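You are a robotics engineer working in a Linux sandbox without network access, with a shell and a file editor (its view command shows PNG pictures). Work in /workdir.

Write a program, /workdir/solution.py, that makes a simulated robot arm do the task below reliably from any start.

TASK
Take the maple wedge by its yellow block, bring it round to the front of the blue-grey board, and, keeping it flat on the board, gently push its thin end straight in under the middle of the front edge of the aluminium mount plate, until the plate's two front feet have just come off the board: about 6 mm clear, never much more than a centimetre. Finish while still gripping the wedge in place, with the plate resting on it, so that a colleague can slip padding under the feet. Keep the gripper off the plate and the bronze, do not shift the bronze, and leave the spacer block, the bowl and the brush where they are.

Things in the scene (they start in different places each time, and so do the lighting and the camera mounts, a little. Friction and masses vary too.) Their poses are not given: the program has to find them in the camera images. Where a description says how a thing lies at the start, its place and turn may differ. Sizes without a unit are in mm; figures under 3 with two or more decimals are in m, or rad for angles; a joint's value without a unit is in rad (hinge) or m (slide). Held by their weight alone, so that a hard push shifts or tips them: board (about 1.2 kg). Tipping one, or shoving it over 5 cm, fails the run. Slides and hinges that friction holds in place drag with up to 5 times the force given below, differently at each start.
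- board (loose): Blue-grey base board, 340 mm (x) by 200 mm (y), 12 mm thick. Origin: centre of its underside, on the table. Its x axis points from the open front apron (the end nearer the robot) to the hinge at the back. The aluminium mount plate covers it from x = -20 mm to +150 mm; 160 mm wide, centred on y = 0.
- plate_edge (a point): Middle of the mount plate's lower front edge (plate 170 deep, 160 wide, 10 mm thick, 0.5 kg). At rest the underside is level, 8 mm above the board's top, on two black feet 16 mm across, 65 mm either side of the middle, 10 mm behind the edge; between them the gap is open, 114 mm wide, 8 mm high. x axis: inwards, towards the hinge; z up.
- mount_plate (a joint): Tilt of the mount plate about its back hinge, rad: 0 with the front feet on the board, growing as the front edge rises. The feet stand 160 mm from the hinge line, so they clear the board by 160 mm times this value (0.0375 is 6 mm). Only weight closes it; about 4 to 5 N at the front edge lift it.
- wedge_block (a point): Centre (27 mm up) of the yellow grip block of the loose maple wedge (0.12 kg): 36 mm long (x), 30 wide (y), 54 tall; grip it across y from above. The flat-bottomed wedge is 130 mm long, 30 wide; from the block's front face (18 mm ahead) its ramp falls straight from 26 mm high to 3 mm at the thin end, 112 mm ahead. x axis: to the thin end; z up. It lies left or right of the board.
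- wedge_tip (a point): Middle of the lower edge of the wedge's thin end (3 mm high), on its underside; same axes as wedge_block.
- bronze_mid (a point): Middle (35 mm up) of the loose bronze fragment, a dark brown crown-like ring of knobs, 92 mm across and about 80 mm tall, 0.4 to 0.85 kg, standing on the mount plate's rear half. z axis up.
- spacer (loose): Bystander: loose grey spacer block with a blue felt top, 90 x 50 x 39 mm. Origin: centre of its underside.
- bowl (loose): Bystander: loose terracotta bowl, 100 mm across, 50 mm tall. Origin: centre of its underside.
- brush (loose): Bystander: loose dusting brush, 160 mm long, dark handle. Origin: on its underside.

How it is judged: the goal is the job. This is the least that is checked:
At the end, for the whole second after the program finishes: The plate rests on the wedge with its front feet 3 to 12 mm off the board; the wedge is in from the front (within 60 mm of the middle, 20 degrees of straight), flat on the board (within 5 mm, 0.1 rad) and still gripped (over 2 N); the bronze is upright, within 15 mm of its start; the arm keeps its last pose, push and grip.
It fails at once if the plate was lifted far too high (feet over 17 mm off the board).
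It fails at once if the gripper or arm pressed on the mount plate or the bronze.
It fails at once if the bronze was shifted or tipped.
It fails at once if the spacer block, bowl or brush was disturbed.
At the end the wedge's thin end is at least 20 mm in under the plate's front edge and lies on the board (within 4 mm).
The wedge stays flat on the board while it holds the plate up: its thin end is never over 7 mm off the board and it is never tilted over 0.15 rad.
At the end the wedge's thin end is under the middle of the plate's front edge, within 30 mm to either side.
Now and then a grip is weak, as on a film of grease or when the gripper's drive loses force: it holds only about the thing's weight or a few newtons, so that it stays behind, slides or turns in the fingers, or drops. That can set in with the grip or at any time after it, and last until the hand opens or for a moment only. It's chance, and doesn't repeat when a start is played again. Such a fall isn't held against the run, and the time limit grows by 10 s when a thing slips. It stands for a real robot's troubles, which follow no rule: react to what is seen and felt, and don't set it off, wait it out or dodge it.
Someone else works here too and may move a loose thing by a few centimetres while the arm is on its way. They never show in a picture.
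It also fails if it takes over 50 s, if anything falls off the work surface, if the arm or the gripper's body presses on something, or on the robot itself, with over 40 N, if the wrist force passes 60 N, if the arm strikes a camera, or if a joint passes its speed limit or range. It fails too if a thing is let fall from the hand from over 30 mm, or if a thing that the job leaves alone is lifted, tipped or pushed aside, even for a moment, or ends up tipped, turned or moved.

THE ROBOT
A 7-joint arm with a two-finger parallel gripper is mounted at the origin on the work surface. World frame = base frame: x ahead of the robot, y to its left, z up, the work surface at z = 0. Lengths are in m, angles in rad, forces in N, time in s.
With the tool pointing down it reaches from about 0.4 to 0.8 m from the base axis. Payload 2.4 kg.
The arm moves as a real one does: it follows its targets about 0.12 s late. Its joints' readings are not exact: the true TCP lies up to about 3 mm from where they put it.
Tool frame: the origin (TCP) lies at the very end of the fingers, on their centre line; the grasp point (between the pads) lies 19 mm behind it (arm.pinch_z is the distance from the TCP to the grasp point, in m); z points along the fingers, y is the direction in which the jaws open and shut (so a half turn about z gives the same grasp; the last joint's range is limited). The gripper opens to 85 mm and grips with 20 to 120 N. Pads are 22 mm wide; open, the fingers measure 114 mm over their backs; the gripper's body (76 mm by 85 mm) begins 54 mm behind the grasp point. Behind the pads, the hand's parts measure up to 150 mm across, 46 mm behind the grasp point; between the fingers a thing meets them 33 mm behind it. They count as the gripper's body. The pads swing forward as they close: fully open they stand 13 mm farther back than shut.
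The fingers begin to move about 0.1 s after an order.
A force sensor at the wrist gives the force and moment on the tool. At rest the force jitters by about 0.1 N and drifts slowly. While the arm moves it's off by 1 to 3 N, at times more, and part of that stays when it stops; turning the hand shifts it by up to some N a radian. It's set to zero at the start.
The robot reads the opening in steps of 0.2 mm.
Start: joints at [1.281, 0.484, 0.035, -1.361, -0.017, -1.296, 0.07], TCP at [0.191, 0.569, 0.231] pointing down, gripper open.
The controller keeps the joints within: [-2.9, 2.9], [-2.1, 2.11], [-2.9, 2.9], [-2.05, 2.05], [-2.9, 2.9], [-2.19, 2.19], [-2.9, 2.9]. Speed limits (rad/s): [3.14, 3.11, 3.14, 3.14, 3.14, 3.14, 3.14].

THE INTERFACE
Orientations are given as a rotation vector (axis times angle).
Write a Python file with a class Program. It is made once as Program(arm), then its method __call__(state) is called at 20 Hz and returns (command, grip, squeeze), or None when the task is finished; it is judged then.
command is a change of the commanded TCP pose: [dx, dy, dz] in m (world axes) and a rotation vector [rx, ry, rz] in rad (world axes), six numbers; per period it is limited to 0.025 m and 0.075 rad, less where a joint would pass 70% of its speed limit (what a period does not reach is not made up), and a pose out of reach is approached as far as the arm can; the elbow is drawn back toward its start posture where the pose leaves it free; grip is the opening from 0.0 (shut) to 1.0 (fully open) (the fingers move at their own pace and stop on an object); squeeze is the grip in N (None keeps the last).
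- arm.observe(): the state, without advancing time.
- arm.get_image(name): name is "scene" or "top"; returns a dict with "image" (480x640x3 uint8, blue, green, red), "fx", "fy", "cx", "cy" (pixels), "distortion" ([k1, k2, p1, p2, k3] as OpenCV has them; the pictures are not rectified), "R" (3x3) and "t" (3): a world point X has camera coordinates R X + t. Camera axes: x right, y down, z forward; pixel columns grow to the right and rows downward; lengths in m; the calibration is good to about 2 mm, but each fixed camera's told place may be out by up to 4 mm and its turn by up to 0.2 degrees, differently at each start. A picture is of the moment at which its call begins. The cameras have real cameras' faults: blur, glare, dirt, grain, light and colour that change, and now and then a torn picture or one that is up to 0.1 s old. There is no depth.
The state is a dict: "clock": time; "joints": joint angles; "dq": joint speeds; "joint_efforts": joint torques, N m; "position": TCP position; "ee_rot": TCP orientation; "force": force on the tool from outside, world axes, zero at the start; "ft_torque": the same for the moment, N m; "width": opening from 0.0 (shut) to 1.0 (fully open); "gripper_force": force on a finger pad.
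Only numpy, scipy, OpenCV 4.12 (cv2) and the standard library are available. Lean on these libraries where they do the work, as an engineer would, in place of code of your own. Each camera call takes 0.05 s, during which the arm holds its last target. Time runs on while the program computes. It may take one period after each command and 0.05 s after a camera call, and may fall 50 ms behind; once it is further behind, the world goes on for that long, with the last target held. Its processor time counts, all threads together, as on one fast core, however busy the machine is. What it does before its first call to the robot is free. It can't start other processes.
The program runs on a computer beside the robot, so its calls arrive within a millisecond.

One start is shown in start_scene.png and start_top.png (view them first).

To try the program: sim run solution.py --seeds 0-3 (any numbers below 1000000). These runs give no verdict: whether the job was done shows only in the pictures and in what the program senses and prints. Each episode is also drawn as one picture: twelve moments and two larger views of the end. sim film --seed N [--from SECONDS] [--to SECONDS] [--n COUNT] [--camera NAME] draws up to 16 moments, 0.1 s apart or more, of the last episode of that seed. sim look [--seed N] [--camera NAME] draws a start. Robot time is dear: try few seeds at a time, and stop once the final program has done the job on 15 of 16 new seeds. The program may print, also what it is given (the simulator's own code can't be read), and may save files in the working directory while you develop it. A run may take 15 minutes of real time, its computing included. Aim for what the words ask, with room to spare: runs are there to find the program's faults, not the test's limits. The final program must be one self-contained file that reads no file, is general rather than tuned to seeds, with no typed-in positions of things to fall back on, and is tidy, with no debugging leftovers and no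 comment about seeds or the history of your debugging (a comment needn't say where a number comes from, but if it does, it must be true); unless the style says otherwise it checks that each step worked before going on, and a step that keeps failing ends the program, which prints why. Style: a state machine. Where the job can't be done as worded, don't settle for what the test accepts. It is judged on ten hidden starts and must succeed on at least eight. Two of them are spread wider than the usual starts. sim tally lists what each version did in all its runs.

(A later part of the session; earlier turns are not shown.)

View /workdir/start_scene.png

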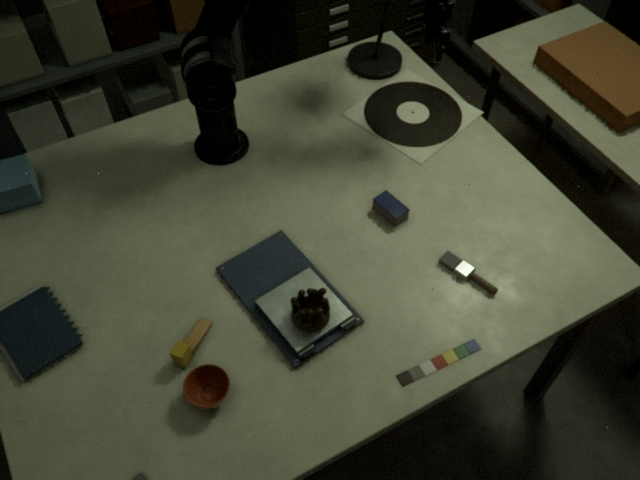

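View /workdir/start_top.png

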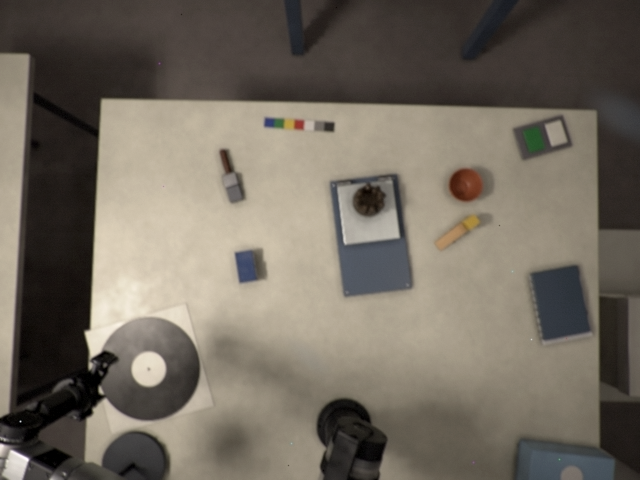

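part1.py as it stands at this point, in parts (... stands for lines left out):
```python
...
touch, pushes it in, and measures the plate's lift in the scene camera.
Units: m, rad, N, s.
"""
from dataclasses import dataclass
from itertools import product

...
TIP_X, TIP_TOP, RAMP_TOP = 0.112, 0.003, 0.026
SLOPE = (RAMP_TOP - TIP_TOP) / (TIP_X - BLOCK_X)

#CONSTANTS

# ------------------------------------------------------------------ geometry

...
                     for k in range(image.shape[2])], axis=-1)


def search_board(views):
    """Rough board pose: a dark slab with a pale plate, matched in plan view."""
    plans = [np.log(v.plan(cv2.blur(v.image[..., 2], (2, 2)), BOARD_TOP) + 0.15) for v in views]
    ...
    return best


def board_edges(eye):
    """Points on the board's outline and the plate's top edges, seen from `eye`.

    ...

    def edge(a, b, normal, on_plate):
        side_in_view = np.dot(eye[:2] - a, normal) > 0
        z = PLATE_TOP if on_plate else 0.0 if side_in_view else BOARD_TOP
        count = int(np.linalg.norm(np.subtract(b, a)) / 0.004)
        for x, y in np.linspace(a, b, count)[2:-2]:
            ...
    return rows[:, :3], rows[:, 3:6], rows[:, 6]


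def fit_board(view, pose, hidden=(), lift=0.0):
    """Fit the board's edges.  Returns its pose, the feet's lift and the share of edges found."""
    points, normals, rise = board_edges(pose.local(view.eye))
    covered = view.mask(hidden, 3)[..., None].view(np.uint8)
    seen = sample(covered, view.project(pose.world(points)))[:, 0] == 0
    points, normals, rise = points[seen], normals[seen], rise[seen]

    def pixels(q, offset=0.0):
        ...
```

```bash
cd /workdir; python3 - <<'E'
s=open('part1.py').read()
a=s.index('def search_board');b=s.index('def board_edges')
s=s[:a]+'''def edge_field(plan):
    """Edge directions as doubled angles, so that contrast and its sign do not matter."""
    gx, gy = (cv2.Sobel(plan, cv2.CV_32F, *order) / 8 for order in ((1, 0), (0, 1)))
    return np.dstack([gx * gx - gy * gy, 2 * gx * gy]) / (gx * gx + gy * gy + 0.05 ** 2)[..., None]


def search_board(views):
    """Rough board pose: its outline matched in plan view, apron towards the robot."""
    field = sum(edge_field(v.plan(v.image[..., 2], BOARD_TOP / 2)) for v in views)
    half = 42
    u, w = np.meshgrid(*[np.arange(-half, half + 1) * CELL] * 2)
    best_score, best = -np.inf, None
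    for yaw in np.arange(-1.0, 1.01, 0.04):
        outside = np.maximum(np.abs(u * np.cos(yaw) + w * np.sin(yaw)) - BOARD_X,
                             np.abs(w * np.cos(yaw) - u * np.sin(yaw)) - BOARD_Y)
        template = edge_field(np.clip(outside / CELL, -0.5, 0.5).astype(np.float32) / 3)
        _, score, _, (col, row) = cv2.minMaxLoc(cv2.matchTemplate(field, template, cv2.TM_CCORR))
        if score > best_score:
            best_score, best = score, Pose([*PLAN_XY[row + half, col + half], 0], yaw)
    return best


'''+s[b:]
s=s.replace('''        z = PLATE_TOP if on_plate else''','''        if on_plate and side_in_view:
            return
        z = PLATE_TOP if on_plate else''')
s=s.replace('''def fit_board(view, pose, hidden=(), lift=0.0):
    """Fit the board's edges.  Returns its pose, the feet's lift and the share of edges found."""
    points, normals, rise = board_edges(pose.local(view.eye))
''','''def fit_board(view, pose, hidden=(), lift=None):
    """Fit the board's edges, and the feet's lift if a guess at it is given.

    Returns the pose, the lift and the share of the edge points that were found.
    """
    points, normals, rise = board_edges(pose.local(view.eye))
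    if lift is None:
        lift, rise = 0.0, np.zeros_like(rise)
''')
s=s.replace('''    points, normals, rise = points[seen]''','''    if seen.mean() < 0.3:
        return pose, lift, 0.0
    points, normals, rise = points[seen]''')
s=s.replace('''#CONSTANTS
''','''# The job.
LIFT_GOAL, LIFT_TOLERANCE = 0.0063, 0.0012
STANDOFF = 0.016                # thin end to plate edge when the wedge is laid down
DEEPEST = 0.070                 # the hand never goes on beyond this depth of the thin end
STAGING_Y = 0.20                # beside the apron, where the wedge is lined up

# Handling.
GRIP_Z = 0.031                  # grasp point above the wedge's underside
SQUEEZE = 60.0
FULL_OPENING, OPENING = 0.085, 0.066
TRAVEL_Z, HOVER_Z = 0.175, 0.095    # grasp point heights that clear the bronze, the block
CARRY_LOW, CARRY_HIGH = 0.028, 0.065
PRESS = 2.0                     # holds the wedge down on the board
PUSH_SPEED, PUSH_LIMIT = 0.016, 22.0
WRIST_RADIUS = 0.38             # the wrist is kept about this far from the base axis
MAX_LEAN = 0.33
MAX_TWIST = 2.65                # hand heading against the arm's, within the last joint's range

PERIOD = 0.05
MAX_VISITS = 7                  # to any one state
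GOOD_BOARD, GOOD_WEDGE = 0.5, 0.7   # least quality of a fit that is believed

''')
open('part1.py','w').write(s)
E
python3 tv.py | cut -c1-150
cat > part2.py <<'E'


def hand_solids(hand, opening):
    """Boxes round the fingers, knuckles, body and wrist, from the grasp point's pose."""
    inner = opening / 2
    parts = [box((-0.039, 0.039), (-0.044, 0.044), (0.054, 0.26)),
             box((-0.02, 0.02), (-0.068, 0.068), (0.033, 0.09)),
             box((-0.07, 0.07), (-0.07, 0.07), (0.26, 0.37))]
    for s in (-1, 1):
        parts += [box((-0.013, 0.013), (s * inner, s * (inner + 0.016)), (-0.02, 0.02)),
                  box((-0.02, 0.02), (s * inner, s * (inner + 0.035)), (0.02, 0.05))]
    return [hand.world(part) for part in parts]


def plate_solids(board, lift):
    """Boxes round the plate and round wherever on it the bronze may stand."""
    top = PLATE_TOP + lift
    return [board.world(box((PLATE_FRONT, PLATE_BACK), (-PLATE_Y, PLATE_Y), (BOARD_TOP, top))),
            board.world(box((0.045, PLATE_BACK), (-0.06, 0.06), (top, top + 0.08)))]


def on_board(board, points, margin=0.0):
    return np.all(np.abs(board.local(points)[..., :2]) < np.add([BOARD_X, BOARD_Y], margin), axis=-1)


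def resting(pose, board):
    """The pose laid flat on whichever of the board and the table is under it."""
    return Pose([*pose.p[:2], BOARD_TOP * on_board(board, pose.p)], pose.yaw)


def find_wedge(views, region, board, hidden=()):
    """The wedge standing somewhere in a plan-view region, or None."""
    for guess in search_wedge(views, region):
        pose, quality = fit_wedge(views, resting(guess, board), board, hidden)
        if quality > GOOD_WEDGE:
            return pose
    return None


def find_bystanders(views, board, wedge):
    """Plan-view cells of the tall bystanders: the red bowl and the blue-topped spacer."""
    cells = np.zeros(PLAN_XY.shape[:2], bool)
    slab = board.world(box((-BOARD_X, BOARD_X), (-BOARD_Y, BOARD_Y), (0, PLATE_TOP)))
    for view in views:
        tint = view.plan(view.chroma.sum(axis=2), 0.04)
        coarse = median_filter(tint[::6, ::6], 11)
        tint = cv2.blur(tint, (3, 3)) - cv2.resize(coarse, tint.shape[::-1])
        known = view.plan(view.mask([slab, *wedge_solids(wedge)], 5).view(np.uint8), 0.04)
        cells |= binary_opening((np.abs(tint) > 0.11) & (known == 0), iterations=2)
    return cells


# ------------------------------------------------------------------ planning

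def depth_for(lift):
    """How far under the plate's edge the thin end is when the feet are `lift` clear."""
    edge_rise = lift * (PLATE_BACK - PLATE_FRONT) / FEET_TO_HINGE
    return (PLATE_GAP + edge_rise - TIP_TOP) / SLOPE


def lift_for(depth):
    return max(0.0, (depth - depth_for(0)) / (depth_for(1) - depth_for(0)))


def on_lane(board, depth, y=0.0):
    """Where in plan the block is when the thin end is `depth` past the plate's edge."""
    return board.world([PLATE_FRONT + depth - TIP_X, y, 0])[:2]


def lean_for(board, side):
    """Forward lean of the hand that keeps the wrist far enough out from the base."""
    way = np.linspace(on_lane(board, -STANDOFF, side * STAGING_Y), on_lane(board, -STANDOFF), 9)
    wrist_height = 0.295
    for lean in np.linspace(0, MAX_LEAN, 12):
        wrist = way + wrist_height * np.sin(lean) * board.R[:2, 0]
        if np.linalg.norm(wrist, axis=1).min() >= WRIST_RADIUS:
            break
    return lean


def plan_carry(start, goal, board, bystanders):
    """Choose a via pose (x, y, yaw) that keeps the wedge away from things.

    Also tells whether the way is clear enough to carry the wedge low.
    """
    cells = board.local(np.dstack([PLAN_XY, np.zeros(PLAN_XY.shape[:2])]))
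    plate = ((cells[..., 0] > PLATE_FRONT) & (cells[..., 0] < BOARD_X)
             & (np.abs(cells[..., 1]) < PLATE_Y))
    room = distance_transform_edt(~(bystanders | plate)) * CELL - WEDGE_Y

    offsets = np.arange(-0.15, 0.151, 0.03)
    vias = (start + goal) / 2 + box(offsets, offsets, np.linspace(-0.5, 0.5, 5) * (goal - start)[2])
    paths = np.concatenate([np.linspace(start, vias, 12), np.linspace(vias, goal, 12)])
    along = np.linspace(-BLOCK_X, TIP_X, 5)[:, None, None]
    x = paths[..., 0] + along * np.cos(paths[..., 2])
    y = paths[..., 1] + along * np.sin(paths[..., 2])
    gap = map_coordinates(room, [(y - PLAN_Y[0]) / CELL, (x - PLAN_X[0]) / CELL],
                          order=1, mode="nearest").min(axis=0)
    radius = np.linalg.norm(paths[..., :2], axis=2)
    cramped = np.maximum(min(0.42, radius[0, 0], radius[-1, 0]) - radius.min(axis=0), 0)
    length = np.linalg.norm(np.diff(paths, axis=0) * [1, 1, 0.2], axis=2).sum(axis=0)
    best = np.argmin(length + 10 * cramped + 40 * np.maximum(0.05 - gap, 0).mean(axis=0))
    return vias[best], gap[:, best].min() > 0.02


# -------------------------------------------------------------------- motion

class Setback(Exception):
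    """A step went wrong; names the state that deals with it."""

    def __init__(self, why, remedy):
        super().__init__(why)
        self.remedy = remedy


class Hand:
    """Moves the grasp point through targets (x, y, z, yaw, lean).

    Methods that take time are generators of commands.
    """

    def __init__(self, arm):
        self.arm = arm
        self.state = arm.observe()
        self.grip = 1.0
        self.target = self.measured()

    @property
    def opening(self):
        return self.state["width"] * FULL_OPENING

    @property
    def force(self):
        return np.array(self.state["force"])

    def measured(self):
        R = Rotation.from_rotvec(self.state["ee_rot"]).as_matrix()
        p = self.state["position"] - self.arm.pinch_z * R[:, 2]
        bearing = np.arctan2(p[1], p[0])
        yaw = bearing + wrap(np.arctan2(R[1, 0], R[0, 0]) - bearing)
        return np.array([*p, yaw, -np.arcsin(R[2, 0])])

    def solids(self):
        *p, yaw, lean = self.measured()
        return hand_solids(Pose(p, yaw, lean), self.opening)

    def tcp(self, target):
        turn = Rotation.from_euler("ZYX", [target[3], target[4], np.pi])
        return target[:3] + turn.apply(self.arm.pinch_z * UP), turn

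    def step(self, target):
        (p0, turn0), (p1, turn1) = self.tcp(self.target), self.tcp(target)
        self.target = np.array(target)
        return np.r_[p1 - p0, (turn1 * turn0.inv()).as_rotvec()], self.grip, SQUEEZE

    def nudge(self, shift):
        return self.step(self.target + [*shift, 0, 0])

    def wait(self, seconds):
        """Hold still; returns the mean force."""
        forces = []
        for _ in range(round(seconds / PERIOD)):
            yield self.step(self.target)
            forces.append(self.force)
        return np.mean(forces, axis=0)

    def follow(self, waypoints, speed, limit):
        """Run smoothly along the waypoints, and back off if the force changes by `limit`."""
        path = np.vstack([self.target, waypoints])
        legs = np.diff(path, axis=0)
        times = np.r_[0, np.cumsum(np.maximum(np.linalg.norm(legs[:, :3], axis=1) / speed,
                                              np.linalg.norm(legs[:, 3:], axis=1) / 1.3) + 1e-6)]
        ramp = 9
        ticks = np.arange(-ramp // 2, np.ceil(times[-1] / PERIOD) + ramp // 2 + 1) * PERIOD
        targets = np.column_stack([np.interp(ticks, times, column) for column in path.T])
        unloaded = self.force
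        for target in uniform_filter1d(targets, ramp, axis=0, mode="nearest")[2:]:
            yield self.step(target)
            sensor_shift = 8 * np.abs(target - path[0])[3:].sum()
            if np.linalg.norm(self.force - unloaded) > limit + sensor_shift:
                yield from map(self.step, np.linspace(self.target, self.measured(), 4)[1:])
                raise Setback("the hand met something", "withdraw")
        yield from self.wait(0.2)

    def move(self, *waypoints, speed=0.2, limit=12.0):
        """Follow the waypoints and make sure that the last one is reached."""
        goal = np.array(waypoints[-1])
        for _ in range(3):
            yield from self.follow(waypoints, speed, limit)
            for _ in range(6):
                miss = np.abs(self.measured() - goal)
                if miss[:3].max() < 0.002 and miss[3:].max() < 0.01:
                    return
                yield self.step(self.target)
            self.target, waypoints, speed = self.measured(), [goal], speed / 2
        raise Setback("the arm did not reach its target", "release")

    def move_z(self, z, **options):
        yield from self.move(np.r_[self.target[:2], z, self.target[3:]], **options)

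    def travel(self, x, y, yaw, lean):
        """Rise above everything and swing round the base."""
        ends = np.array([[np.hypot(t[0], t[1]), np.arctan2(t[1], t[0]), max(t[2], TRAVEL_Z), *t[3:]]
                         for t in (self.target, [x, y, TRAVEL_Z, yaw, lean])])
        arc = [[r * np.cos(a), r * np.sin(a), *rest] for r, a, *rest in np.linspace(*ends, 16)]
        yield from self.move(*arc, speed=0.42, limit=20.0)

    def set_opening(self, opening):
        """Order the fingers and wait until they have stopped."""
        self.grip = opening / FULL_OPENING
        yield from self.wait(0.25)
        for _ in range(15):
            before = self.opening
            yield from self.wait(0.1)
            if abs(self.opening - before) < 0.0005:
                break

    def touch_down(self, lowest, speed, force):
        """Sink until pushed back by `force`.  Returns whether it was, and the free-air force."""
        unloaded = yield from self.wait(0.2)
        while self.force[2] - unloaded[2] < force:
            if self.target[2] < lowest:
                return False, unloaded
            yield self.nudge(-speed * PERIOD * UP)
        return True, unloaded


# ------------------------------------------------------------- state machine

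class Program:
    """Each state is a generator of commands that returns the next state's name.

    survey > approach > grasp > lift > carry > line_up > lay > push > verify,
    with put_down, release and withdraw to recover from setbacks.
    """

    HOLDING = ("lift", "carry", "line_up", "lay", "push", "verify")

    def __init__(self, arm):
        self.arm = arm
        self.hand = Hand(arm)
        self.shifts = {"top": np.zeros(3), "scene": np.zeros(3)}
        self.board = None
        self.wedge = None           # where it was last seen or left
        self.bystanders = None
        self.reversed = False       # gripped with the hand half a turn round
        self.seen_offset = np.zeros(3)  # wedge as last seen minus wedge as held
        self.unloaded = None        # wrist force with the wedge in the air over the board
        self.feet = 0.0             # lift of the front feet
        self.feet_zero = 0.0        # what the camera reads with the feet down
        self.advance = 0.0          # length of the next push
        self.machine = self.run()

    def __call__(self, state):
        self.hand.state = state
        return next(self.machine, None)

    def say(self, text):
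        print(f"{self.hand.state['clock']:5.1f} s  {text}")

    def run(self):
        state, visits, why = "survey", Counter(), "no progress"
        while state not in ("done", "stop"):
            visits[state] += 1
            if visits[state] > MAX_VISITS:
                break
            try:
                state = yield from self.run_state(state)
            except Setback as setback:
                self.say(f"{state}: {setback}")
                state, why = setback.remedy, setback
        if state == "done":
            self.say(f"done: the feet are {1000 * self.feet:.1f} mm clear")
        else:
            self.say(f"giving up: {why}")

    def run_state(self, state):
        """Run one state, feeling the grip in every period while the wedge is held."""
        commands = getattr(self, state)()
        while True:
            if state in self.HOLDING:
                self.feel_grip()
            try:
                yield next(commands)
            except StopIteration as end:
                return end.value

    # Sensing

    def look(self, camera="scene"):
        return View([self.arm.get_image(camera) for _ in range(3)], self.shifts[camera])

    def held(self):
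        """Where the wedge is if it sits in the fingers as intended."""
        *p, yaw, _ = self.hand.measured()
        return Pose(p - GRIP_Z * UP, yaw + np.pi * self.reversed)

    def depth(self, wedge):
        return self.board.local(wedge.world([TIP_X, 0, 0]))[0] - PLATE_FRONT

    def side(self, wedge):
        return np.copysign(1, self.board.local(wedge.p)[1])

    def in_lane(self, wedge):
        return (on_board(self.board, wedge.p, 0.03) and abs(self.board.local(wedge.p)[1]) < 0.07
                and abs(wrap(wedge.yaw - self.board.yaw)) < 0.4)

    def hidden(self):
        return self.hand.solids() + plate_solids(self.board, self.feet)

    def feel_grip(self):
        if self.hand.opening < 2 * WEDGE_Y - 0.006:
            raise Setback("the wedge is out of the fingers", "withdraw")
        if self.hand.state["gripper_force"] < 5.0:
            raise Setback("the grip has gone weak", "put_down")

    def see_board(self, view, wedge):
        """Update the board's pose, in case it was moved.  Returns the raw lift reading."""
        hidden = self.hand.solids() + wedge_solids(wedge)
        board, lift, quality = fit_board(view, self.board, hidden, self.feet)
        if quality < 0.8 or np.linalg.norm(board.p - self.board.p) > 0.003:
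            afresh = fit_board(view, search_board([view]), hidden, self.feet)
            board, lift, quality = max((board, lift, quality), afresh, key=lambda fit: fit[2])
        if quality < GOOD_BOARD:
            raise Setback("the board cannot be made out", "put_down" if self.hand.grip == 0 else "withdraw")
        self.board = board
        return lift

    def see_wedge(self):
        """Update the pose of the wedge below the open hand.  Returns how far it has moved."""
        view = self.look()
        self.see_board(view, self.wedge)
        wedge, quality = fit_wedge([view], self.wedge, self.board, self.hidden())
        if quality < 0.85:
            near = np.linalg.norm(PLAN_XY - self.wedge.p[:2], axis=2) < 0.1
            wedge = find_wedge([view], near, self.board, self.hidden()) or (
                wedge if quality > GOOD_WEDGE else None)
        if wedge is None:
            raise Setback("the wedge is not where it was", "withdraw")
        ends = [[0, 0, 0], [TIP_X / 2, 0, 0]]
        moved = np.linalg.norm(wedge.world(ends) - self.wedge.world(ends), axis=1).max()
        self.wedge = wedge
        return moved

    def see_hold(self, view, free=("x", "y", "pitch")):
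        """How far the wedge has slid in the fingers since the last look, and its pitch."""
        held = self.held()
        wedge, quality = fit_wedge([view], held.moved(*self.seen_offset), self.board,
                                   self.hidden(), free)
        if quality < GOOD_WEDGE:
            return None
        before, self.seen_offset = self.seen_offset, wedge.p - held.p
        return np.linalg.norm(self.seen_offset - before), wedge.pitch

    # States

    def survey(self):
        """With the arm out of the way, find everything in both cameras."""
        yield from self.hand.wait(0.1)
        views = [self.look(camera) for camera in self.shifts]
        guess = search_board(views)
        fits = [fit_board(view, guess) for view in views]
        good = [pose for pose, _, quality in fits if quality > GOOD_BOARD]
        if not good:
            raise Setback("the board was not found", "survey")
        self.board = Pose(np.mean([b.p for b in good], axis=0), np.mean([b.yaw for b in good]))
        # Each camera is a few mm out: move both so that they agree about the board.
        for camera, view, (pose, _, quality) in zip(self.shifts, views, fits):
            if quality > GOOD_BOARD:
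                self.shifts[camera] += self.board.p - pose.p
                view.eye += self.board.p - pose.p

        in_reach = np.abs(np.linalg.norm(PLAN_XY, axis=2) - 0.55) < 0.3
        self.wedge = (find_wedge(views, in_reach, self.board)
                      or find_wedge(views[1:], in_reach, self.board))
        if self.wedge is None:
            raise Setback("no upright wedge was found", "survey")
        self.bystanders = find_bystanders(views, self.board, self.wedge)
        return "approach"

    def grasp_target(self, z):
        x, y, floor = self.wedge.p
        bearing = np.arctan2(y, x)
        yaw = bearing + wrap(self.wedge.yaw + np.pi * self.reversed - bearing)
        side = 0 if self.in_lane(self.wedge) else self.side(self.wedge)
        return np.array([x, y, floor + z, yaw, 0 if self.reversed else lean_for(self.board, side)])

    def approach(self):
        """Bring the open hand just above the block and see that it is still there."""
        x, y, _ = self.wedge.p
        self.reversed = abs(wrap(self.wedge.yaw - np.arctan2(y, x))) > MAX_TWIST
        self.hand.grip = OPENING / FULL_OPENING
        hover = self.grasp_target(HOVER_Z)
        if np.linalg.norm(hover[:2] - self.hand.target[:2]) > 0.08:
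            yield from self.hand.travel(x, y, *hover[3:])
            if self.see_wedge() > 0.008:
                raise Setback("the wedge has moved", "approach")
        yield from self.hand.move(self.grasp_target(HOVER_Z))
        if self.see_wedge() > 0.008:
            raise Setback("the wedge has moved", "approach")
        return "grasp"

    def grasp(self):
        yield from self.hand.move(self.grasp_target(HOVER_Z - 0.01), self.grasp_target(GRIP_Z),
                                  speed=0.08, limit=6.0)
        yield from self.hand.set_opening(0.0)
        if abs(self.hand.opening - 2 * WEDGE_Y) > 0.003:
            raise Setback("the fingers did not close on the block", "withdraw")
        self.seen_offset = np.zeros(3)
        self.see_hold(self.look(), ("x", "y"))
        if self.in_lane(self.wedge) and self.depth(self.wedge) > -0.005:
            return "verify"
        return "lift"

    def lift(self):
        yield from self.hand.move_z(GRIP_Z + CARRY_LOW, speed=0.08)
        hold = self.see_hold(self.look(), ("x", "y"))
        if hold and hold[0] > 0.007:
            raise Setback("the wedge did not come up with the hand", "put_down")
        return "line_up" if self.in_lane(self.held()) else "carry"

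    def carry(self):
        """Bring the wedge round beside the apron, pointing the way it will go in.

        A reversed grip cannot turn that far, so it stops short to change its hold.
        """
        held, half_turn = self.held(), np.pi * self.reversed
        side = self.side(held)
        place = on_lane(self.board, -STANDOFF, side * STAGING_Y)
        heading = self.board.yaw
        if self.reversed:
            place = on_lane(self.board, 0.03, side * (STAGING_Y + 0.04))
            heading = np.arctan2(place[1], place[0]) - side * np.pi / 2
        goal = np.r_[place, heading + half_turn]
        via, clear = plan_carry(np.r_[held.p[:2], held.yaw], goal, self.board, self.bystanders)
        if not clear:
            yield from self.hand.move_z(GRIP_Z + CARRY_HIGH)
        _, _, z, _, lean = self.hand.target
        yield from self.hand.move(*[[x, y, z, yaw - half_turn, lean] for x, y, yaw in (via, goal)],
                                  limit=8.0)
        if self.reversed:
            return "put_down"
        if not clear:
            yield from self.hand.move_z(GRIP_Z + CARRY_LOW)
        self.inspect(0.014)
        return "line_up"

    def inspect(self, slide_limit):
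        """Look at the board and at the wedge in the air, which must still be level."""
        view = self.look()
        self.feet_zero = self.see_board(view, self.held())
        hold = self.see_hold(view)
        if hold is None or hold[0] > slide_limit or abs(hold[1]) > 0.07:
            raise Setback("the wedge has slipped in the fingers", "put_down")

    def line_up(self):
        """Slide the wedge sideways over the apron, to face the middle of the plate."""
        place = on_lane(self.board, -STANDOFF)
        yield from self.hand.move([*place, GRIP_Z + CARRY_LOW, self.board.yaw, self.hand.target[4]],
                                  speed=0.16, limit=6.0)
        self.inspect(0.007)
        if (np.linalg.norm(on_lane(self.board, -STANDOFF) - place) > 0.005
                or abs(self.board.yaw - self.hand.target[3]) > 0.03):
            raise Setback("the board has moved", "line_up")
        return "lay"

    def lay(self):
        """Lower the wedge until it is felt to lie on the board."""
        level = BOARD_TOP + GRIP_Z
        yield from self.hand.move_z(level + 0.005, speed=0.04)
        touched, self.unloaded = yield from self.hand.touch_down(level - 0.007, 0.005, PRESS)
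        if not touched:
            raise Setback("the board was not felt under the wedge", "release")
        if self.hand.measured()[2] > level + 0.0035:
            raise Setback("the wedge touched too early to be flat", "put_down")
        self.advance = depth_for(LIFT_GOAL) - self.depth(self.held().moved(*self.seen_offset))
        return "push"

    def push(self):
        """Slide the wedge along the board by `advance`, holding it lightly down."""
        hand, height = self.hand, self.hand.target[2]
        count = int(abs(self.advance) / (PUSH_SPEED * PERIOD)) + 1
        strides = np.convolve(np.full(count, self.advance / count), np.full(5, 0.2))
        for stride in np.r_[strides, np.zeros(4)]:
            load = hand.force - self.unloaded
            if np.linalg.norm(load) > PUSH_LIMIT:
                yield hand.nudge(-0.002 * np.sign(self.advance) * self.board.R[:, 0])
                raise Setback("the wedge is stuck", "stop")
            z = hand.target[2] + np.clip(2e-5 * (load[2] - PRESS), -2e-4, 2e-4)
            rise = np.clip(z, height - 0.002, height + 0.002) - hand.target[2]
            yield hand.nudge(stride * self.board.R[:, 0] + rise * UP)
        return "verify"

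    def verify(self):
        """Measure the feet's lift; finish, push on, or take a fresh hold."""
        yield from self.hand.wait(0.15)
        view = self.look()
        self.feet = lift_for(self.depth(self.held().moved(*self.seen_offset)))
        self.feet = self.see_board(view, self.held()) - self.feet_zero
        hold = self.see_hold(view, ("x", "y"))
        if hold and hold[0] > 0.006:
            raise Setback("the fingers have slid along the block", "release")
        depth = self.depth(self.held().moved(*self.seen_offset))
        if abs(self.feet - LIFT_GOAL) < LIFT_TOLERANCE:
            yield from self.hand.wait(0.1)
            return "done"
        if self.feet > 0.002:
            depth = depth_for(self.feet)
        self.advance = min(depth_for(LIFT_GOAL) - depth, DEEPEST - self.depth(self.held()))
        raise Setback(f"the feet are {1000 * self.feet:.1f} mm clear", "push")

    def put_down(self):
        """Stand the wedge on what is below it."""
        level = resting(self.held(), self.board).p[2] + GRIP_Z
        yield from self.hand.touch_down(level + 0.003, 0.03, 8.0)
        return "release"

    def release(self):
        """Let go, rise clear of the block and see how the wedge has settled."""
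        self.wedge = resting(self.held().moved(*self.seen_offset), self.board)
        yield from self.hand.set_opening(OPENING)
        yield from self.hand.move_z(self.wedge.p[2] + HOVER_Z)
        self.see_wedge()
        return "approach"

    def withdraw(self):
        """Let go and move out of both cameras' way."""
        if self.hand.grip == 0 and self.hand.opening > 2 * WEDGE_Y - 0.003:
            yield from self.put_down()
        yield from self.hand.set_opening(OPENING)
        x, y, _, yaw, _ = self.hand.target
        bearing = np.arctan2(y, x)
        aside = np.copysign(max(abs(bearing) + 0.5, 1.0), bearing + 0.3)
        yield from self.hand.travel(0.5 * np.cos(aside), 0.5 * np.sin(aside), yaw + aside - bearing, 0)
        return "survey"
E
sed -i 's/^from scipy.ndimage import .*/from scipy.ndimage import (binary_opening, distance_transform_edt, map_coordinates,\n                           maximum_filter, median_filter, uniform_filter1d)/; s/^from dataclasses/from collections import Counter\nfrom dataclasses/' part1.py
cat part1.py part2.py > solution.py; rm part1.py part2.py; sed -i 's/from part1/from solution/' tv.py
cat > dbg_tail.py <<'E'

import pickle
np.set_printoptions(precision=1,suppress=True,linewidth=200)
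_P=Program; _fw=fit_wedge; _fb=fit_board; _pc=plan_carry; REC=[]; FITS=[]
def fit_wedge(views,pose,board,hidden=(),free=("x","y","yaw")):
    r=_fw(views,pose,board,hidden,free)
    print('      W',len(views),''.join(f[0]+f[2:3] for f in free),r[0].p*1e3,'d',(r[0].p-pose.p)*1e3,'yaw %.2f dy %.3f pitch %.3f q %.2f'%(r[0].yaw,r[0].yaw-pose.yaw,r[0].pitch,r[1]))
    FITS.append((len(REC)-1,views[-1].eye.copy(),(r[0].p,r[0].yaw,r[0].pitch,r[0].roll),list(hidden),(board.p,board.yaw),(pose.p,pose.yaw,pose.pitch,pose.roll),free))
    return r
def fit_board(*a,**k):
    r=_fb(*a,**k); print('      B',r[0].p[:2]*1e3,'%.3f lift %.1f q %.2f'%(r[0].yaw,r[1]*1e3,r[2])); return r
def plan_carry(*a):
    r=_pc(*a); print('      plan',a[0]*100,r[0]*100,a[1]*100,r[1]); return r
class Program(_P):
    def __init__(s,arm):
        s.log=[]; s.name=''; super().__init__(arm)
    def look(s,camera='scene'):
        sh=[s.arm.get_image(camera) for _ in range(3)]; REC.append((s.name,camera,sh)); return View(sh,s.shifts[camera])
    def run_state(s,st):
        s.name=st; h=s.hand; m=h.measured()
        print('%5.1f > %s'%(h.state['clock'],st),m[:3]*1e3,'yaw %.2f lean %.2f w %.1f gf %.0f q7 %.2f q4 %.2f'%(m[3],m[4],h.opening*1e3,h.state['gripper_force'],h.state['joints'][6],h.state['joints'][3]), ('depth %.1f F'%(1e3*s.depth(s.held())),(h.force-s.unloaded)@s.board.R) if s.unloaded is not None else '')
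        return (yield from super().run_state(st))
    def __call__(s,st):
        s.log.append(dict(st,name=s.name,target=s.hand.target.copy()))
        r=super().__call__(st)
        if r is None:
            k=int(abs(REC[0][2][0]['t'][0])*1e7); print('KEY',k)
            pickle.dump((s.log,REC,FITS,s.bystanders),open(f'/workdir/data/r_{k}.pkl','wb'))
        return r
E
cat > go.sh <<'E'
cat solution.py dbg_tail.py $2 > dbg.py; sim run dbg.py --seeds $1 > last.log
python3 - <<'P'
import re,os
for blk in re.split(r'(?m)^(?=seed \d+: )',open('last.log').read()):
    m=re.match(r'seed (\d+):.*?KEY (\d+)',blk,re.S)
    if m: os.rename(f'data/r_{m[2]}.pkl',f'data/run{m[1]}.pkl'); open(f'data/log{m[1]}.txt','w').write(blk)
P
E
bash go.sh 0-2; cat last.log
```

```text
0 B [557.  -51.1] -0.29 d [ 9.5 -1. ] -0.001 lift 0.0 0.0 q 0.78 0.71 | W [ 457.8 -466.9] 1.56 ['0.95'] [0.4 2.4] -0.015 t 0.24 0.04
1 B [580.4 -46.5] 0.27 d [-6.7  6.3] 0.003 lift 0.0 0.0 q 0.99 1.00 | W [495.6 340.7] 0.22 ['0.97'] [ 1.7 -0.2] -0.006 t 0.23 0.03
2 B [563.9  72.2] -0.24 d [ 4.2 -3.2] -0.003 lift 0.0 0.0 q 0.69 0.81 | W [ 392.2 -260.7] 1.45 ['0.96'] [-1.4  0.7] -0.030 t 0.22 0.03
3 B [547.4  28.2] 0.05 d [-6.1  0.3] -0.007 lift 0.0 0.0 q 0.73 0.76 | W [ 581.4 -328.1] -2.03 ['0.94'] [4.1 0.3] 0.031 t 0.23 0.03
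4 B [579.3 -76.9] -0.25 d [ 1.4 -0.9] -0.005 lift 0.0 0.0 q 1.00 1.00 | W [423.4 296.5] 0.33 ['0.95'] [ 3.  -2.5] -0.009 t 0.22 0.03
5 B [544.  -7.] -0.13 d [0.  3.6] -0.007 lift 0.0 0.0 q 0.86 0.75 | W [ 470.5 -330.1] -0.86 ['0.95'] [-0.9  0.6] 0.015 t 0.22 0.02
6 B [581.6 -10.2] -0.07 d [-2.8 -0.9] -0.001 lift 0.0 0.0 q 0.99 0.98 | W [ 462.3 -345.2] -2.92 ['0.96'] [-1.4  0.3] 0.005 t 0.22 0.02
7 B [475.3 -25.8] -0.16 d [-5.3 -1.9] 0.005 lift 0.0 0.0 q 0.94 0.75 | W [530.  369.6] -2.43 ['0.92'] [ 5.1 -2.3] 0.011 t 0.23 0.02
8 B [486.8  25. ] 0.17 d [-9.3  1.9] 0.001 lift 0.0 0.0 q 0.82 0.65 | W [ 407.6 -382.4] -0.76 ['0.95'] [ 2.5 -0.3] 0.007 t 0.23 0.03
9 B [608.7  47.6] 0.17 d [ 6.  -2.8] -0.004 lift 0.0 0.0 q 0.76 0.86 | W [ 318.1 -344.1] 0.89 ['0.95', '0.32'] [-0.7  2.5] -0.021 t 0.24 0.11
10 B [ 562.  -117.7] -0.21 d [-5.6 -3. ] -0.001 lift 0.0 0.0 q 0.96 0.75 | W [395.7 408.9] -0.15 ['0.96'] [ 2.3 -1.3] 0.005 t 0.25 0.03
11 B [ 497.2 -113.4] -0.28 d [0.7 3.2] -0.003 lift 0.0 0.0 q 0.89 0.90 | W [557.6 299. ] 3.11 ['0.93'] [-1.2 -1.5] 0.004 t 0.26 0.04
12 B [491.6  78.2] -0.19 d [-8.5  5.4] 0.003 lift 0.0 0.0 q 0.62 0.77 | W [444.7 367.3] 0.53 ['0.95'] [2.3 0.6] -0.007 t 0.25 0.02
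13 B [570.5 -59.5] -0.14 d [1.  2.1] -0.001 lift 0.0 0.0 q 0.82 0.71 | W [541.6 194.8] 1.31 ['0.96'] [-0.6  0.6] -0.018 t 0.24 0.02
14 B [553.8  23.9] 0.22 d [-6.1 -1.3] -0.000 lift 0.0 0.0 q 0.71 0.87 | W [545.9 205.5] 1.07 ['0.93'] [4.8 0.6] -0.014 t 0.24 0.02
15 B [539.7   6.6] -0.27 d [-6.7  2.2] 0.002 lift 0.0 0.0 q 0.93 1.00 | W [463.5 430. ] -2.96 ['0.94'] [ 4.1 -3.6] -0.005 t 0.24 0.03
16 B [477.1  99.2] -0.09 d [-6.2 -6.6] 0.001 lift 0.0 0.0 q 0.67 0.94 | W [360.5 348.3] 0.73 ['0.95'] [ 0.6 -0.1] -0.020 t 0.24 0.03
17 B [547.9  -1. ] -0.08 d [-8.7  6.9] -0.002 lift 0.0 0.0 q 0.86 0.80 | W [440.  393.1] -0.01 ['0.96'] [ 0.9 -0.8] 0.003 t 0.23 0.02
18 B [508.4  83. ] -0.25 d [-7.   0.4] 0.001 lift 0.0 0.0 q 0.95 0.99 | W [549.3 259. ] 2.12 ['0.96', '0.00'] [ 1.1 -0.8] 0.007 t 0.24 0.09
19 B [504.8 -50.3] -0.26 d [6.1 2.6] 0.003 lift 0.0 0.0 q 0.72 0.84 | W [404.5 224.2] 1.41 ['0.95'] [ 0.4 -2.8] -0.009 t 0.24 0.02
seed 0: ran (22.86 s, 1.06 s of it while the program computed)
  peaks (forces smoothed over 0.04 s; joint_speed as a share of its limit): {'wrist_N': 13.0, 'joint_speed': 0.3}
  printed:
      0.0 > survey [190.7 568.5 249.6] yaw 1.25 lean 0.00 w 85.0 gf 0 q7 0.07 q4 -1.36 
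          B [561.8 -51.6] -0.294 lift 0.0 q 0.77
          B [552.2 -50.6] -0.292 lift 0.0 q 0.72
          W 2 xyyw [ 457.8 -467.     0. ] d [ 2.8 -2.   0. ] yaw 0.76 dy 0.066 pitch 0.000 q 0.95
      0.1 > approach [190.7 568.5 249.6] yaw 1.25 lean 0.00 w 85.0 gf 0 q7 0.07 q4 -1.36 
          B [556.9 -51.1] -0.292 lift -0.2 q 0.72
          B [556.9 -51.1] -0.292 lift -0.2 q 0.72
          W 1 xyyw [ 457.6 -467.9    0. ] d [-0.2 -0.9  0. ] yaw 0.77 dy 0.009 pitch 0.000 q 0.96
          B [556.9 -51.1] -0.292 lift -0.3 q 0.71
          B [556.9 -51.1] -0.292 lift -0.3 q 0.71
          W 1 xyyw [ 456.6 -469.1    0. ] d [-1.  -1.2  0. ] yaw 0.78 dy 0.003 pitch 0.000 q 0.96
      5.7 > grasp [ 457.7 -467.7   95.1] yaw 0.77 lean -0.00 w 66.1 gf 0 q7 -1.54 q4 -1.32 
          W 1 xy [ 456.2 -468.1   -0.2] d [-0.4  0.5  0. ] yaw 0.78 dy 0.000 pitch 0.000 q 0.94
      8.0 > lift [ 456.6 -468.6   30.8] yaw 0.78 lean -0.00 w 29.3 gf 60 q7 -1.52 q4 -1.37 
          W 1 xy [ 456.2 -468.8   28.2] d [-0.1 -0.5  0. ] yaw 0.78 dy 0.000 pitch 0.000 q 0.95
      9.2 > carry [ 456.7 -468.8   59.2] yaw 0.78 lean -0.00 w 29.3 gf 60 q7 -1.51 q4 -1.36 
          plan [ 45.7 -46.9  77.7] [ 37.7 -33.4  24.2] [ 35.8 -20.  -29.2] True
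          B [556.9 -51. ] -0.291 lift -0.4 q 0.71
          B [556.9 -51. ] -0.292 lift -0.4 q 0.71
          W 1 xypt [ 354.2 -197.7   29.2] d [-3.6  2.1  0. ] yaw -0.29 dy 0.000 pitch 0.012 q 0.92
     11.4 > line_up [ 358.3 -199.8   60.2] yaw -0.29 lean -0.00 w 29.3 gf 60 q7 -0.36 q4 -2.02 
          B [557.  -51.2] -0.291 lift 0.2 q 0.77
          B [557.  -51.2] -0.292 lift 0.1 q 0.77
          W 1 xypt [412.   -4.3  28.3] d [1.1 2.1 0. ] yaw -0.29 dy 0.000 pitch 0.029 q 0.94
     13.7 > lay [415.   -8.6  59.3] yaw -0.29 lean -0.00 w 29.3 gf 60 q7 0.09 q4 -2.00 
     16.4 > push [415.3  -8.1  42.5] yaw -0.29 lean -0.00 w 29.3 gf 61 q7 0.06 q4 -2.00 ('depth -16.1 F', array([-0.9, -0.1,  6.4]))
     21.0 > verify [480.3 -27.7  42.6] yaw -0.29 lean 0.00 w 29.3 gf 61 q7 0.07 q4 -1.84 ('depth 51.7 F', array([-5.6,  0.1,  7.7]))
          B [563.5 -53.3] -0.293 lift 16.0 q 0.76
          B [557.7 -51.4] -0.293 lift 7.2 q 0.77
          W 1 xy [478.2 -23.4  11.7] d [0.3 0.  0. ] yaw -0.29 dy 0.000 pitch 0.000 q 0.95
     21.6 s  done: the feet are 7.0 mm clear
    KEY 579948
seed 1: stopped at 50.00 s: out of time (50.0 s, 1.13 s of it while the program computed)
  peaks (forces smoothed over 0.04 s; joint_speed as a share of its limit): {'wrist_N': 17.91, 'joint_speed': 0.22}
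  printed:
      0.0 > survey [190.7 568.5 249.6] yaw 1.25 lean 0.00 w 85.0 gf 0 q7 0.07 q4 -1.36 
          B [577.1 -43.3] 0.272 lift 0.0 q 0.99
          B [583.8 -49.7] 0.268 lift 0.0 q 1.00
          W 2 xyyw [495.6 340.7   0. ] d [ 0.6 -4.3  0. ] yaw 0.82 dy 0.057 pitch 0.000 q 0.97
      0.1 > approach [190.7 568.5 249.6] yaw 1.25 lean 0.00 w 85.0 gf 0 q7 0.07 q4 -1.36 
          B [580.7 -46.5] 0.267 lift 0.8 q 0.98
          W 1 xyyw [494.8 341.2   0. ] d [-0.8  0.5  0. ] yaw 0.83 dy 0.000 pitch 0.000 q 0.97
          B [580.5 -46.6] 0.267 lift 0.4 q 1.00
          W 1 xyyw [493.  342.5   0. ] d [-1.8  1.3  0. ] yaw 0.80 dy -0.025 pitch 0.000 q 0.96
      3.4 > grasp [495.1 341.6  95.3] yaw 0.83 lean -0.00 w 66.1 gf 0 q7 -0.20 q4 -1.51 
          W 1 xy [490.7 344.1  -0.1] d [-2.4  1.3  0. ] yaw 0.80 dy 0.000 pitch 0.000 q 0.00
      5.5 > lift [493.1 342.8  30.9] yaw 0.80 lean -0.00 w 29.7 gf 58 q7 -0.15 q4 -1.55 
          W 1 xy [491.  344.3  28.2] d [-2.2  1.4  0. ] yaw 0.80 dy 0.000 pitch 0.000 q 0.00
      6.7 > carry [493.2 342.8  59.2] yaw 0.80 lean -0.00 w 29.7 gf 58 q7 -0.14 q4 -1.54 
          plan [49.3 34.3 80.1] [43.9 22.5 53.4] [38.5 10.7 26.7] True
          B [580.6 -46.6] 0.268 lift 0.3 q 0.99
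          W 1 xypt [384.3 110.6  29. ] d [-1.1  3.2  0. ] yaw 0.27 dy 0.000 pitch 0.018 q 0.89
      8.7 > line_up [385.4 107.4  60. ] yaw 0.27 lean -0.00 w 29.7 gf 58 q7 -0.17 q4 -2.04 
          B [580.7 -46.4] 0.266 lift 1.2 q 0.98
          W 1 xypt [432.1 -81.   28.3] d [-4.5  1.1  0. ] yaw 0.27 dy 0.000 pitch 0.094 q 0.95
     10.8 s  line_up: the wedge has slipped in the fingers
     10.8 > put_down [437.7 -85.3  59.3] yaw 0.27 lean -0.00 w 29.7 gf 58 q7 -0.64 q4 -1.92 
     11.6 > release [438.3 -85.4  49.3] yaw 0.27 lean -0.00 w 29.7 gf 58 q7 -0.64 q4 -1.92 
          B [580.5 -46.4] 0.267 lift 0.6 q 1.00
          W 1 xyyw [436.3 -81.1  12. ] d [ 3.6 -0.1  0. ] yaw 0.22 dy -0.052 pitch 0.000 q 0.95
     13.1 > approach [437.9 -85.4 107.2] yaw 0.27 lean -0.00 w 66.1 gf 0 q7 -0.60 q4 -1.88 
          B [580.6 -46.3] 0.267 lift 0.6 q 1.00
          W 1 xyyw [437.8 -80.8  12. ] d [1.5 0.3 0. ] yaw 0.21 dy -0.003 pitch 0.000 q 0.95
     13.9 > grasp [436.4 -80.8 107.4] yaw 0.22 lean -0.00 w 66.1 gf 0 q7 -0.54 q4 -1.89 
          W 1 xy [436.7 -77.9  12.7] d [-1.6  2.8  0. ] yaw 0.21 dy 0.000 pitch 0.000 q 0.93
     16.0 > lift [438.3 -80.7  43.7] yaw 0.21 lean -0.00 w 29.7 gf 58 q7 -0.59 q4 -1.93 
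     16.5 s  lift: the hand met something
     16.5 > withdraw [437.3 -79.7  45.1] yaw 0.21 lean 0.00 w 29.7 gf 58 q7 -0.58 q4 -1.93 
     19.5 > survey [270.4 420.6 175.5] yaw 1.39 lean -0.00 w 66.1 gf 0 q7 -0.32 q4 -1.77 
          B [580.6 -46.5] 0.273 lift 0.0 q 0.96
          B [580.3 -46.5] 0.268 lift 0.0 q 0.96
          W 2 xyyw [437.5 -75.9  12. ] d [ 7.5 -0.9  0. ] yaw 0.17 dy 0.030 pitch 0.000 q 0.96
     19.6 > approach [270.6 420.8 175.4] yaw 1.39 lean -0.00 w 66.1 gf 0 q7 -0.32 q4 -1.77 
          B [580.8 -46.4] 0.267 lift 0.6 q 0.98
          W 1 xyyw [437.6 -75.9  12. ] d [ 0. -0.  0.] yaw 0.17 dy 0.004 pitch 0.000 q 0.96
          B [581.  -46.4] 0.267 lift 1.1 q 0.98
          W 1 xyyw [437.4 -75.8  12. ] d [-0.2  0.1  0. ] yaw 0.17 dy -0.001 pitch 0.000 q 0.95
     23.2 > grasp [437.8 -75.7 107.6] yaw 0.17 lean -0.00 w 66.1 gf 0 q7 -0.45 q4 -1.90 
          W 1 xy [436.2 -72.8  12.7] d [-1.7  2.8  0. ] yaw 0.17 dy 0.000 pitch 0.000 q 0.94
     25.4 > lift [437.9 -75.6  43.7] yaw 0.17 lean -0.00 w 29.7 gf 58 q7 -0.49 q4 -1.94 
     25.9 s  lift: the hand met something
     25.9 > withdraw [436.9 -74.6  45.2] yaw 0.17 lean 0.00 w 29.7 gf 58 q7 -0.49 q4 -1.94 
     28.9 > survey [270.3 420.9 175.5] yaw 1.34 lean -0.00 w 66.1 gf 0 q7 -0.25 q4 -1.78 
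          B [580.5 -46.5] 0.273 lift 0.0 q 0.96
          B [580.5 -46.5] 0.268 lift 0.0 q 0.95
          W 2 xyyw [437.  -70.6  12. ] d [ 7.  -0.6  0. ] yaw 0.13 dy -0.011 pitch 0.000 q 0.96
     28.9 > approach [271.  420.5 175.5] yaw 1.34 lean -0.00 w 66.1 gf 0 q7 -0.25 q4 -1.78 
          B [580.9 -46.4] 0.267 lift 1.0 q 0.98
          W 1 xyyw [436.8 -70.6  12. ] d [-0.2 -0.   0. ] yaw 0.13 dy 0.003 pitch 0.000 q 0.96
          B [580.9 -46.3] 0.267 lift 1.0 q 0.99
          W 1 xyyw [436.7 -70.7  12. ] d [-0.1 -0.2  0. ] yaw 0.14 dy 0.004 pitch 0.000 q 0.96
     32.5 > grasp [437.  -70.4 107.6] yaw 0.13 lean -0.00 w 66.1 gf 0 q7 -0.38 q4 -1.91 
          W 1 xy [436.1 -67.8  12.7] d [-1.1  2.7  0. ] yaw 0.14 dy 0.000 pitch 0.000 q 0.94
     34.7 > lift [437.2 -70.5  43.7] yaw 0.14 lean -0.00 w 29.7 gf 58 q7 -0.44 q4 -1.95 
     35.2 s  lift: the hand met something
     35.2 > withdraw [436.2 -69.6  45.2] yaw 0.13 lean 0.00 w 29.7 gf 58 q7 -0.43 q4 -1.95 
     38.2 > survey [270.3 420.9 175.5] yaw 1.29 lean -0.00 w 66.1 gf 0 q7 -0.20 q4 -1.78 
          B [580.5 -46.5] 0.272 lift 0.0 q 0.97
          B [580.5 -46.5] 0.268 lift 0.0 q 0.96
          W 2 xyyw [436.8 -65.2  12. ] d [ 6.8 -0.2  0. ] yaw 0.09 dy 0.019 pitch 0.000 q 0.96
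     38.3 > approach [271.1 420.5 175.5] yaw 1.29 lean -0.00 w 66.1 gf 0 q7 -0.20 q4 -1.78 
          B [581.  -46.4] 0.267 lift 1.0 q 0.96
          W 1 xyyw [436.9 -65.1  12. ] d [0.1 0.  0. ] yaw 0.09 dy 0.002 pitch 0.000 q 0.96
          B [581.  -46.3] 0.267 lift 1.1 q 0.98
          W 1 xyyw [436.7 -65.2  12. ] d [-0.2 -0.1  0. ] yaw 0.09 dy 0.004 pitch 0.000 q 0.96
     41.8 > grasp [437.1 -64.9 107.6] yaw 0.09 lean -0.00 w 66.1 gf 0 q7 -0.33 q4 -1.91 
          W 1 xy [436.7 -62.3  12.7] d [-0.5  2.7  0. ] yaw 0.09 dy 0.000 pitch 0.000 q 0.94
     44.0 > lift [437.3 -65.   43.7] yaw 0.09 lean -0.00 w 29.7 gf 58 q7 -0.38 q4 -1.95 
     44.5 s  lift: the hand met something
     44.5 > withdraw [436.3 -64.   45.2] yaw 0.09 lean 0.00 w 29.7 gf 58 q7 -0.38 q4 -1.95 
     47.5 > survey [270.4 420.8 175.5] yaw 1.24 lean -0.00 w 66.1 gf 0 q7 -0.15 q4 -1.78 
          B [580.5 -46.5] 0.273 lift 0.0 q 0.98
          B [580.5 -46.5] 0.268 lift 0.0 q 0.97
          W 2 xyyw [437.1 -59.2  12. ] d [ 7.1 -4.2  0. ] yaw 0.04 dy 0.042 pitch 0.000 q 0.96
     47.6 > approach [271.1 420.5 175.5] yaw 1.24 lean -0.00 w 66.1 gf 0 q7 -0.15 q4 -1.78 
seed 2: stopped at 50.00 s: out of time (50.0 s, 1.53 s of it while the program computed)
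  peaks (forces smoothed over 0.04 s; joint_speed as a share of its limit): {'wrist_N': 18.53, 'joint_speed': 0.42}; upsets: ['wedge was moved 19 mm at 3.0 s']
  printed:
      0.0 > survey [190.7 568.5 249.6] yaw 1.25 lean 0.00 w 85.0 gf 0 q7 0.07 q4 -1.36 
          B [565.9  70.6] -0.244 lift 0.0 q 0.69
          B [561.7  73.9] -0.243 lift 0.0 q 0.80
          W 2 xyyw [ 392.3 -260.7    0. ] d [ 2.3 -0.7  0. ] yaw 0.87 dy 0.028 pitch 0.000 q 0.96
      0.1 > approach [190.7 568.5 249.6] yaw 1.25 lean 0.00 w 85.0 gf 0 q7 0.07 q4 -1.36 
          B [564.2  72. ] -0.243 lift 1.3 q 0.78
          B [564.2  72. ] -0.243 lift 1.3 q 0.78
          W 1 xyyw [ 391.1 -256.5    0. ] d [-1.2  4.2  0. ] yaw 0.67 dy -0.198 pitch 0.000 q 0.57
          W 1 xyyw [ 409.4 -270.     0. ] d [ 4.4 -0.   0. ] yaw 0.88 dy 0.041 pitch 0.000 q 0.96
      3.6 s  approach: the wedge has moved
      3.6 > approach [ 392.2 -260.6  175.6] yaw 0.86 lean -0.00 w 66.1 gf 0 q7 -1.49 q4 -1.78 
          B [564.2  72. ] -0.243 lift 1.4 q 0.76
          B [564.2  72. ] -0.243 lift 1.4 q 0.76
          W 1 xyyw [ 408.4 -270.8    0. ] d [-1.  -0.7  0. ] yaw 0.87 dy -0.004 pitch 0.000 q 0.96
      5.0 > grasp [ 409.6 -269.4   95.2] yaw 0.88 lean -0.00 w 66.1 gf 0 q7 -1.51 q4 -1.81 
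          W 1 xy [ 409.5 -270.3    0. ] d [1.  0.1 0. ] yaw 0.87 dy 0.000 pitch 0.000 q 0.97
      7.4 > lift [ 408.5 -270.4   31. ] yaw 0.87 lean -0.00 w 29.3 gf 59 q7 -1.51 q4 -1.86 
          W 1 xy [ 409.7 -270.5   28.4] d [0.5 0.1 0. ] yaw 0.87 dy 0.000 pitch 0.000 q 0.95
      8.5 > carry [ 408.3 -270.7   59.4] yaw 0.87 lean -0.00 w 29.3 gf 59 q7 -1.50 q4 -1.85 
          plan [ 40.8 -27.1  87.5] [ 39.  -17.9  31.6] [ 37.2  -8.7 -24.3] True
          B [564.2  72.1] -0.242 lift 1.2 q 0.81
          W 1 xypt [369.1 -79.   28.8] d [-5.9  6.8  0. ] yaw -0.24 dy 0.000 pitch 0.047 q 0.98
     10.2 > line_up [373.6 -86.   59.8] yaw -0.24 lean -0.00 w 29.3 gf 59 q7 -0.31 q4 -2.04 
          B [564.5  72.1] -0.244 lift 1.4 q 0.83
          W 1 xypt [423.3 112.6  28.3] d [ 7.3 -1.8  0. ] yaw -0.24 dy 0.000 pitch -0.051 q 0.97
     12.2 s  line_up: the wedge has slipped in the fingers
     12.2 > put_down [420.5 107.3  59.3] yaw -0.24 lean -0.00 w 29.3 gf 59 q7 0.16 q4 -1.90 
     13.0 > release [420.9 108.4  49.3] yaw -0.24 lean -0.00 w 29.3 gf 59 q7 0.15 q4 -1.91 
          B [564.4  72.2] -0.243 lift 0.9 q 0.83
          W 1 xyyw [419.7 113.1  12. ] d [-4.  -0.6  0. ] yaw -0.21 dy 0.035 pitch 0.000 q 0.95
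     14.5 > approach [420.9 107.6 107.6] yaw -0.24 lean -0.00 w 66.1 gf 0 q7 0.22 q4 -1.87 
          B [564.3  72.2] -0.243 lift 0.9 q 0.82
          W 1 xyyw [420.1 112.7  12. ] d [ 0.3 -0.4  0. ] yaw -0.20 dy 0.004 pitch 0.000 q 0.95
     15.3 > grasp [419.9 113.5 107.4] yaw -0.21 lean -0.00 w 66.1 gf 0 q7 0.22 q4 -1.87 
          W 1 xy [420.7 115.8  12.7] d [0.2 2.8 0. ] yaw -0.20 dy 0.000 pitch 0.000 q 0.94
     17.5 > lift [420.5 113.   43.7] yaw -0.20 lean -0.00 w 29.7 gf 58 q7 0.15 q4 -1.92 
     18.0 s  lift: the hand met something
     18.0 > withdraw [419.2 113.2  45. ] yaw -0.20 lean 0.00 w 29.7 gf 58 q7 0.16 q4 -1.92 
     20.5 > survey [270.6 421.1 175.2] yaw 0.53 lean -0.00 w 66.1 gf 0 q7 0.43 q4 -1.70 
          B [563.9  72.2] -0.245 lift 0.0 q 0.71
          B [563.7  72.3] -0.241 lift 0.0 q 0.78
          W 2 xyyw [420.9 117.4  12. ] d [ 5.9 -2.6  0. ] yaw -0.25 dy 0.034 pitch 0.000 q 0.94
     20.6 > approach [270.9 421.4 175.4] yaw 0.53 lean -0.00 w 66.1 gf 0 q7 0.43 q4 -1.70 
          B [564.4  72.1] -0.242 lift 0.9 q 0.81
          W 1 xyyw [421.1 117.2  12. ] d [ 0.2 -0.2  0. ] yaw -0.24 dy 0.002 pitch 0.000 q 0.96
          B [564.5  72.2] -0.243 lift 0.9 q 0.82
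          W 1 xyyw [420.9 117.1  12. ] d [-0.2 -0.1  0. ] yaw -0.24 dy 0.003 pitch 0.000 q 0.95
     23.6 > grasp [421.3 117.5 107.6] yaw -0.24 lean -0.00 w 66.1 gf 0 q7 0.39 q4 -1.91 
          W 1 xy [421.9 120.2  12.7] d [0.5 2.8 0. ] yaw -0.24 dy 0.000 pitch 0.000 q 0.94
     25.8 > lift [421.4 117.4  43.7] yaw -0.24 lean -0.00 w 29.7 gf 58 q7 0.33 q4 -1.95 
     26.3 s  lift: the hand met something
     26.3 > withdraw [420.1 117.7  45.1] yaw -0.24 lean 0.00 w 29.7 gf 58 q7 0.33 q4 -1.95 
     28.8 > survey [270.9 420.4 175.6] yaw 0.49 lean -0.00 w 66.1 gf 0 q7 0.54 q4 -1.74 
          B [563.9  72.2] -0.245 lift 0.0 q 0.70
          B [563.9  72.2] -0.242 lift 0.0 q 0.77
          W 2 xyyw [422.2 122.6  12. ] d [ 7.2 -2.4  0. ] yaw -0.29 dy -0.007 pitch 0.000 q 0.94
     28.9 > approach [270.7 420.8 175.5] yaw 0.49 lean -0.00 w 66.1 gf 0 q7 0.54 q4 -1.74 
          B [564.4  72.2] -0.242 lift 0.7 q 0.82
          W 1 xyyw [422.4 122.5  12. ] d [ 0.2 -0.1  0. ] yaw -0.29 dy -0.001 pitch 0.000 q 0.95
          B [564.6  72.1] -0.243 lift 1.0 q 0.83
          W 1 xyyw [422.  122.5  12. ] d [-0.4 -0.1  0. ] yaw -0.28 dy 0.003 pitch 0.000 q 0.95
     32.0 > grasp [422.6 122.8 107.6] yaw -0.29 lean -0.00 w 66.1 gf 0 q7 0.48 q4 -1.92 
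          W 1 xy [423.5 125.5  12.7] d [1.1 2.7 0. ] yaw -0.28 dy 0.000 pitch 0.000 q 0.94
     34.1 > lift [422.4 122.8  43.7] yaw -0.28 lean -0.00 w 29.7 gf 58 q7 0.43 q4 -1.96 
     34.6 s  lift: the hand met something
     34.6 > withdraw [421.7 122.8  44. ] yaw -0.29 lean 0.00 w 29.7 gf 58 q7 0.43 q4 -1.96 
     37.1 > survey [271.3 420.1 175.6] yaw 0.43 lean -0.00 w 66.1 gf 0 q7 0.62 q4 -1.75 
          B [563.7  72.4] -0.245 lift 0.0 q 0.70
          B [563.9  72.2] -0.242 lift 0.0 q 0.78
          W 2 xyyw [423.8 128.6  12. ] d [ 3.8 -1.4  0. ] yaw -0.33 dy 0.016 pitch 0.000 q 0.94
     37.2 > approach [271.3 420.1 175.6] yaw 0.43 lean -0.00 w 66.1 gf 0 q7 0.62 q4 -1.75 
          B [564.4  72.2] -0.243 lift 1.0 q 0.83
          W 1 xyyw [424.1 128.5  12. ] d [ 0.4 -0.1  0. ] yaw -0.33 dy -0.001 pitch 0.000 q 0.95
          B [564.5  72.2] -0.243 lift 1.0 q 0.84
          W 1 xyyw [423.6 128.5  12. ] d [-0.6  0.   0. ] yaw -0.33 dy 0.002 pitch 0.000 q 0.94
     40.3 > grasp [424.4 128.7 107.6] yaw -0.33 lean -0.00 w 66.1 gf 0 q7 0.56 q4 -1.92 
          W 1 xy [425.4 131.6  12.7] d [1.4 2.7 0. ] yaw -0.33 dy 0.000 pitch 0.000 q 0.94
     42.4 > lift [424.  128.9  43.7] yaw -0.33 lean -0.00 w 29.7 gf 58 q7 0.52 q4 -1.96 
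     42.9 s  lift: the hand met something
     42.9 > withdraw [423.3 128.9  44. ] yaw -0.33 lean 0.00 w 29.7 gf 58 q7 0.52 q4 -1.96 
     45.4 > survey [271.1 420.3 175.6] yaw 0.37 lean -0.00 w 66.1 gf 0 q7 0.69 q4 -1.76 
          B [563.9  72.2] -0.244 lift 0.0 q 0.71
          B [563.8  72.3] -0.242 lift 0.0 q 0.77
          W 2 xyyw [425.8 134.7  12. ] d [ 5.8 -5.3  0. ] yaw -0.38 dy 0.038 pitch 0.000 q 0.94
     45.5 > approach [271.  420.5 175.5] yaw 0.37 lean -0.00 w 66.1 gf 0 q7 0.69 q4 -1.76 
          B [564.5  72.2] -0.243 lift 0.9 q 0.85
          W 1 xyyw [426.2 134.4  12. ] d [ 0.5 -0.3  0. ] yaw -0.38 dy -0.000 pitch 0.000 q 0.95
          B [564.6  72.2] -0.244 lift 0.9 q 0.83
          W 1 xyyw [425.3 134.5  12. ] d [-0.9  0.1  0. ] yaw -0.38 dy 0.004 pitch 0.000 q 0.95
     48.5 > grasp [426.5 134.6 107.6] yaw -0.38 lean -0.00 w 66.1 gf 0 q7 0.63 q4 -1.91 
seed 0 drawn, picture: /workdir/pics/film_24_0.png
seed 1 drawn, picture: /workdir/pics/film_24_1.png
seed 2 drawn, picture: /workdir/pics/film_24_2.png
3 run
```

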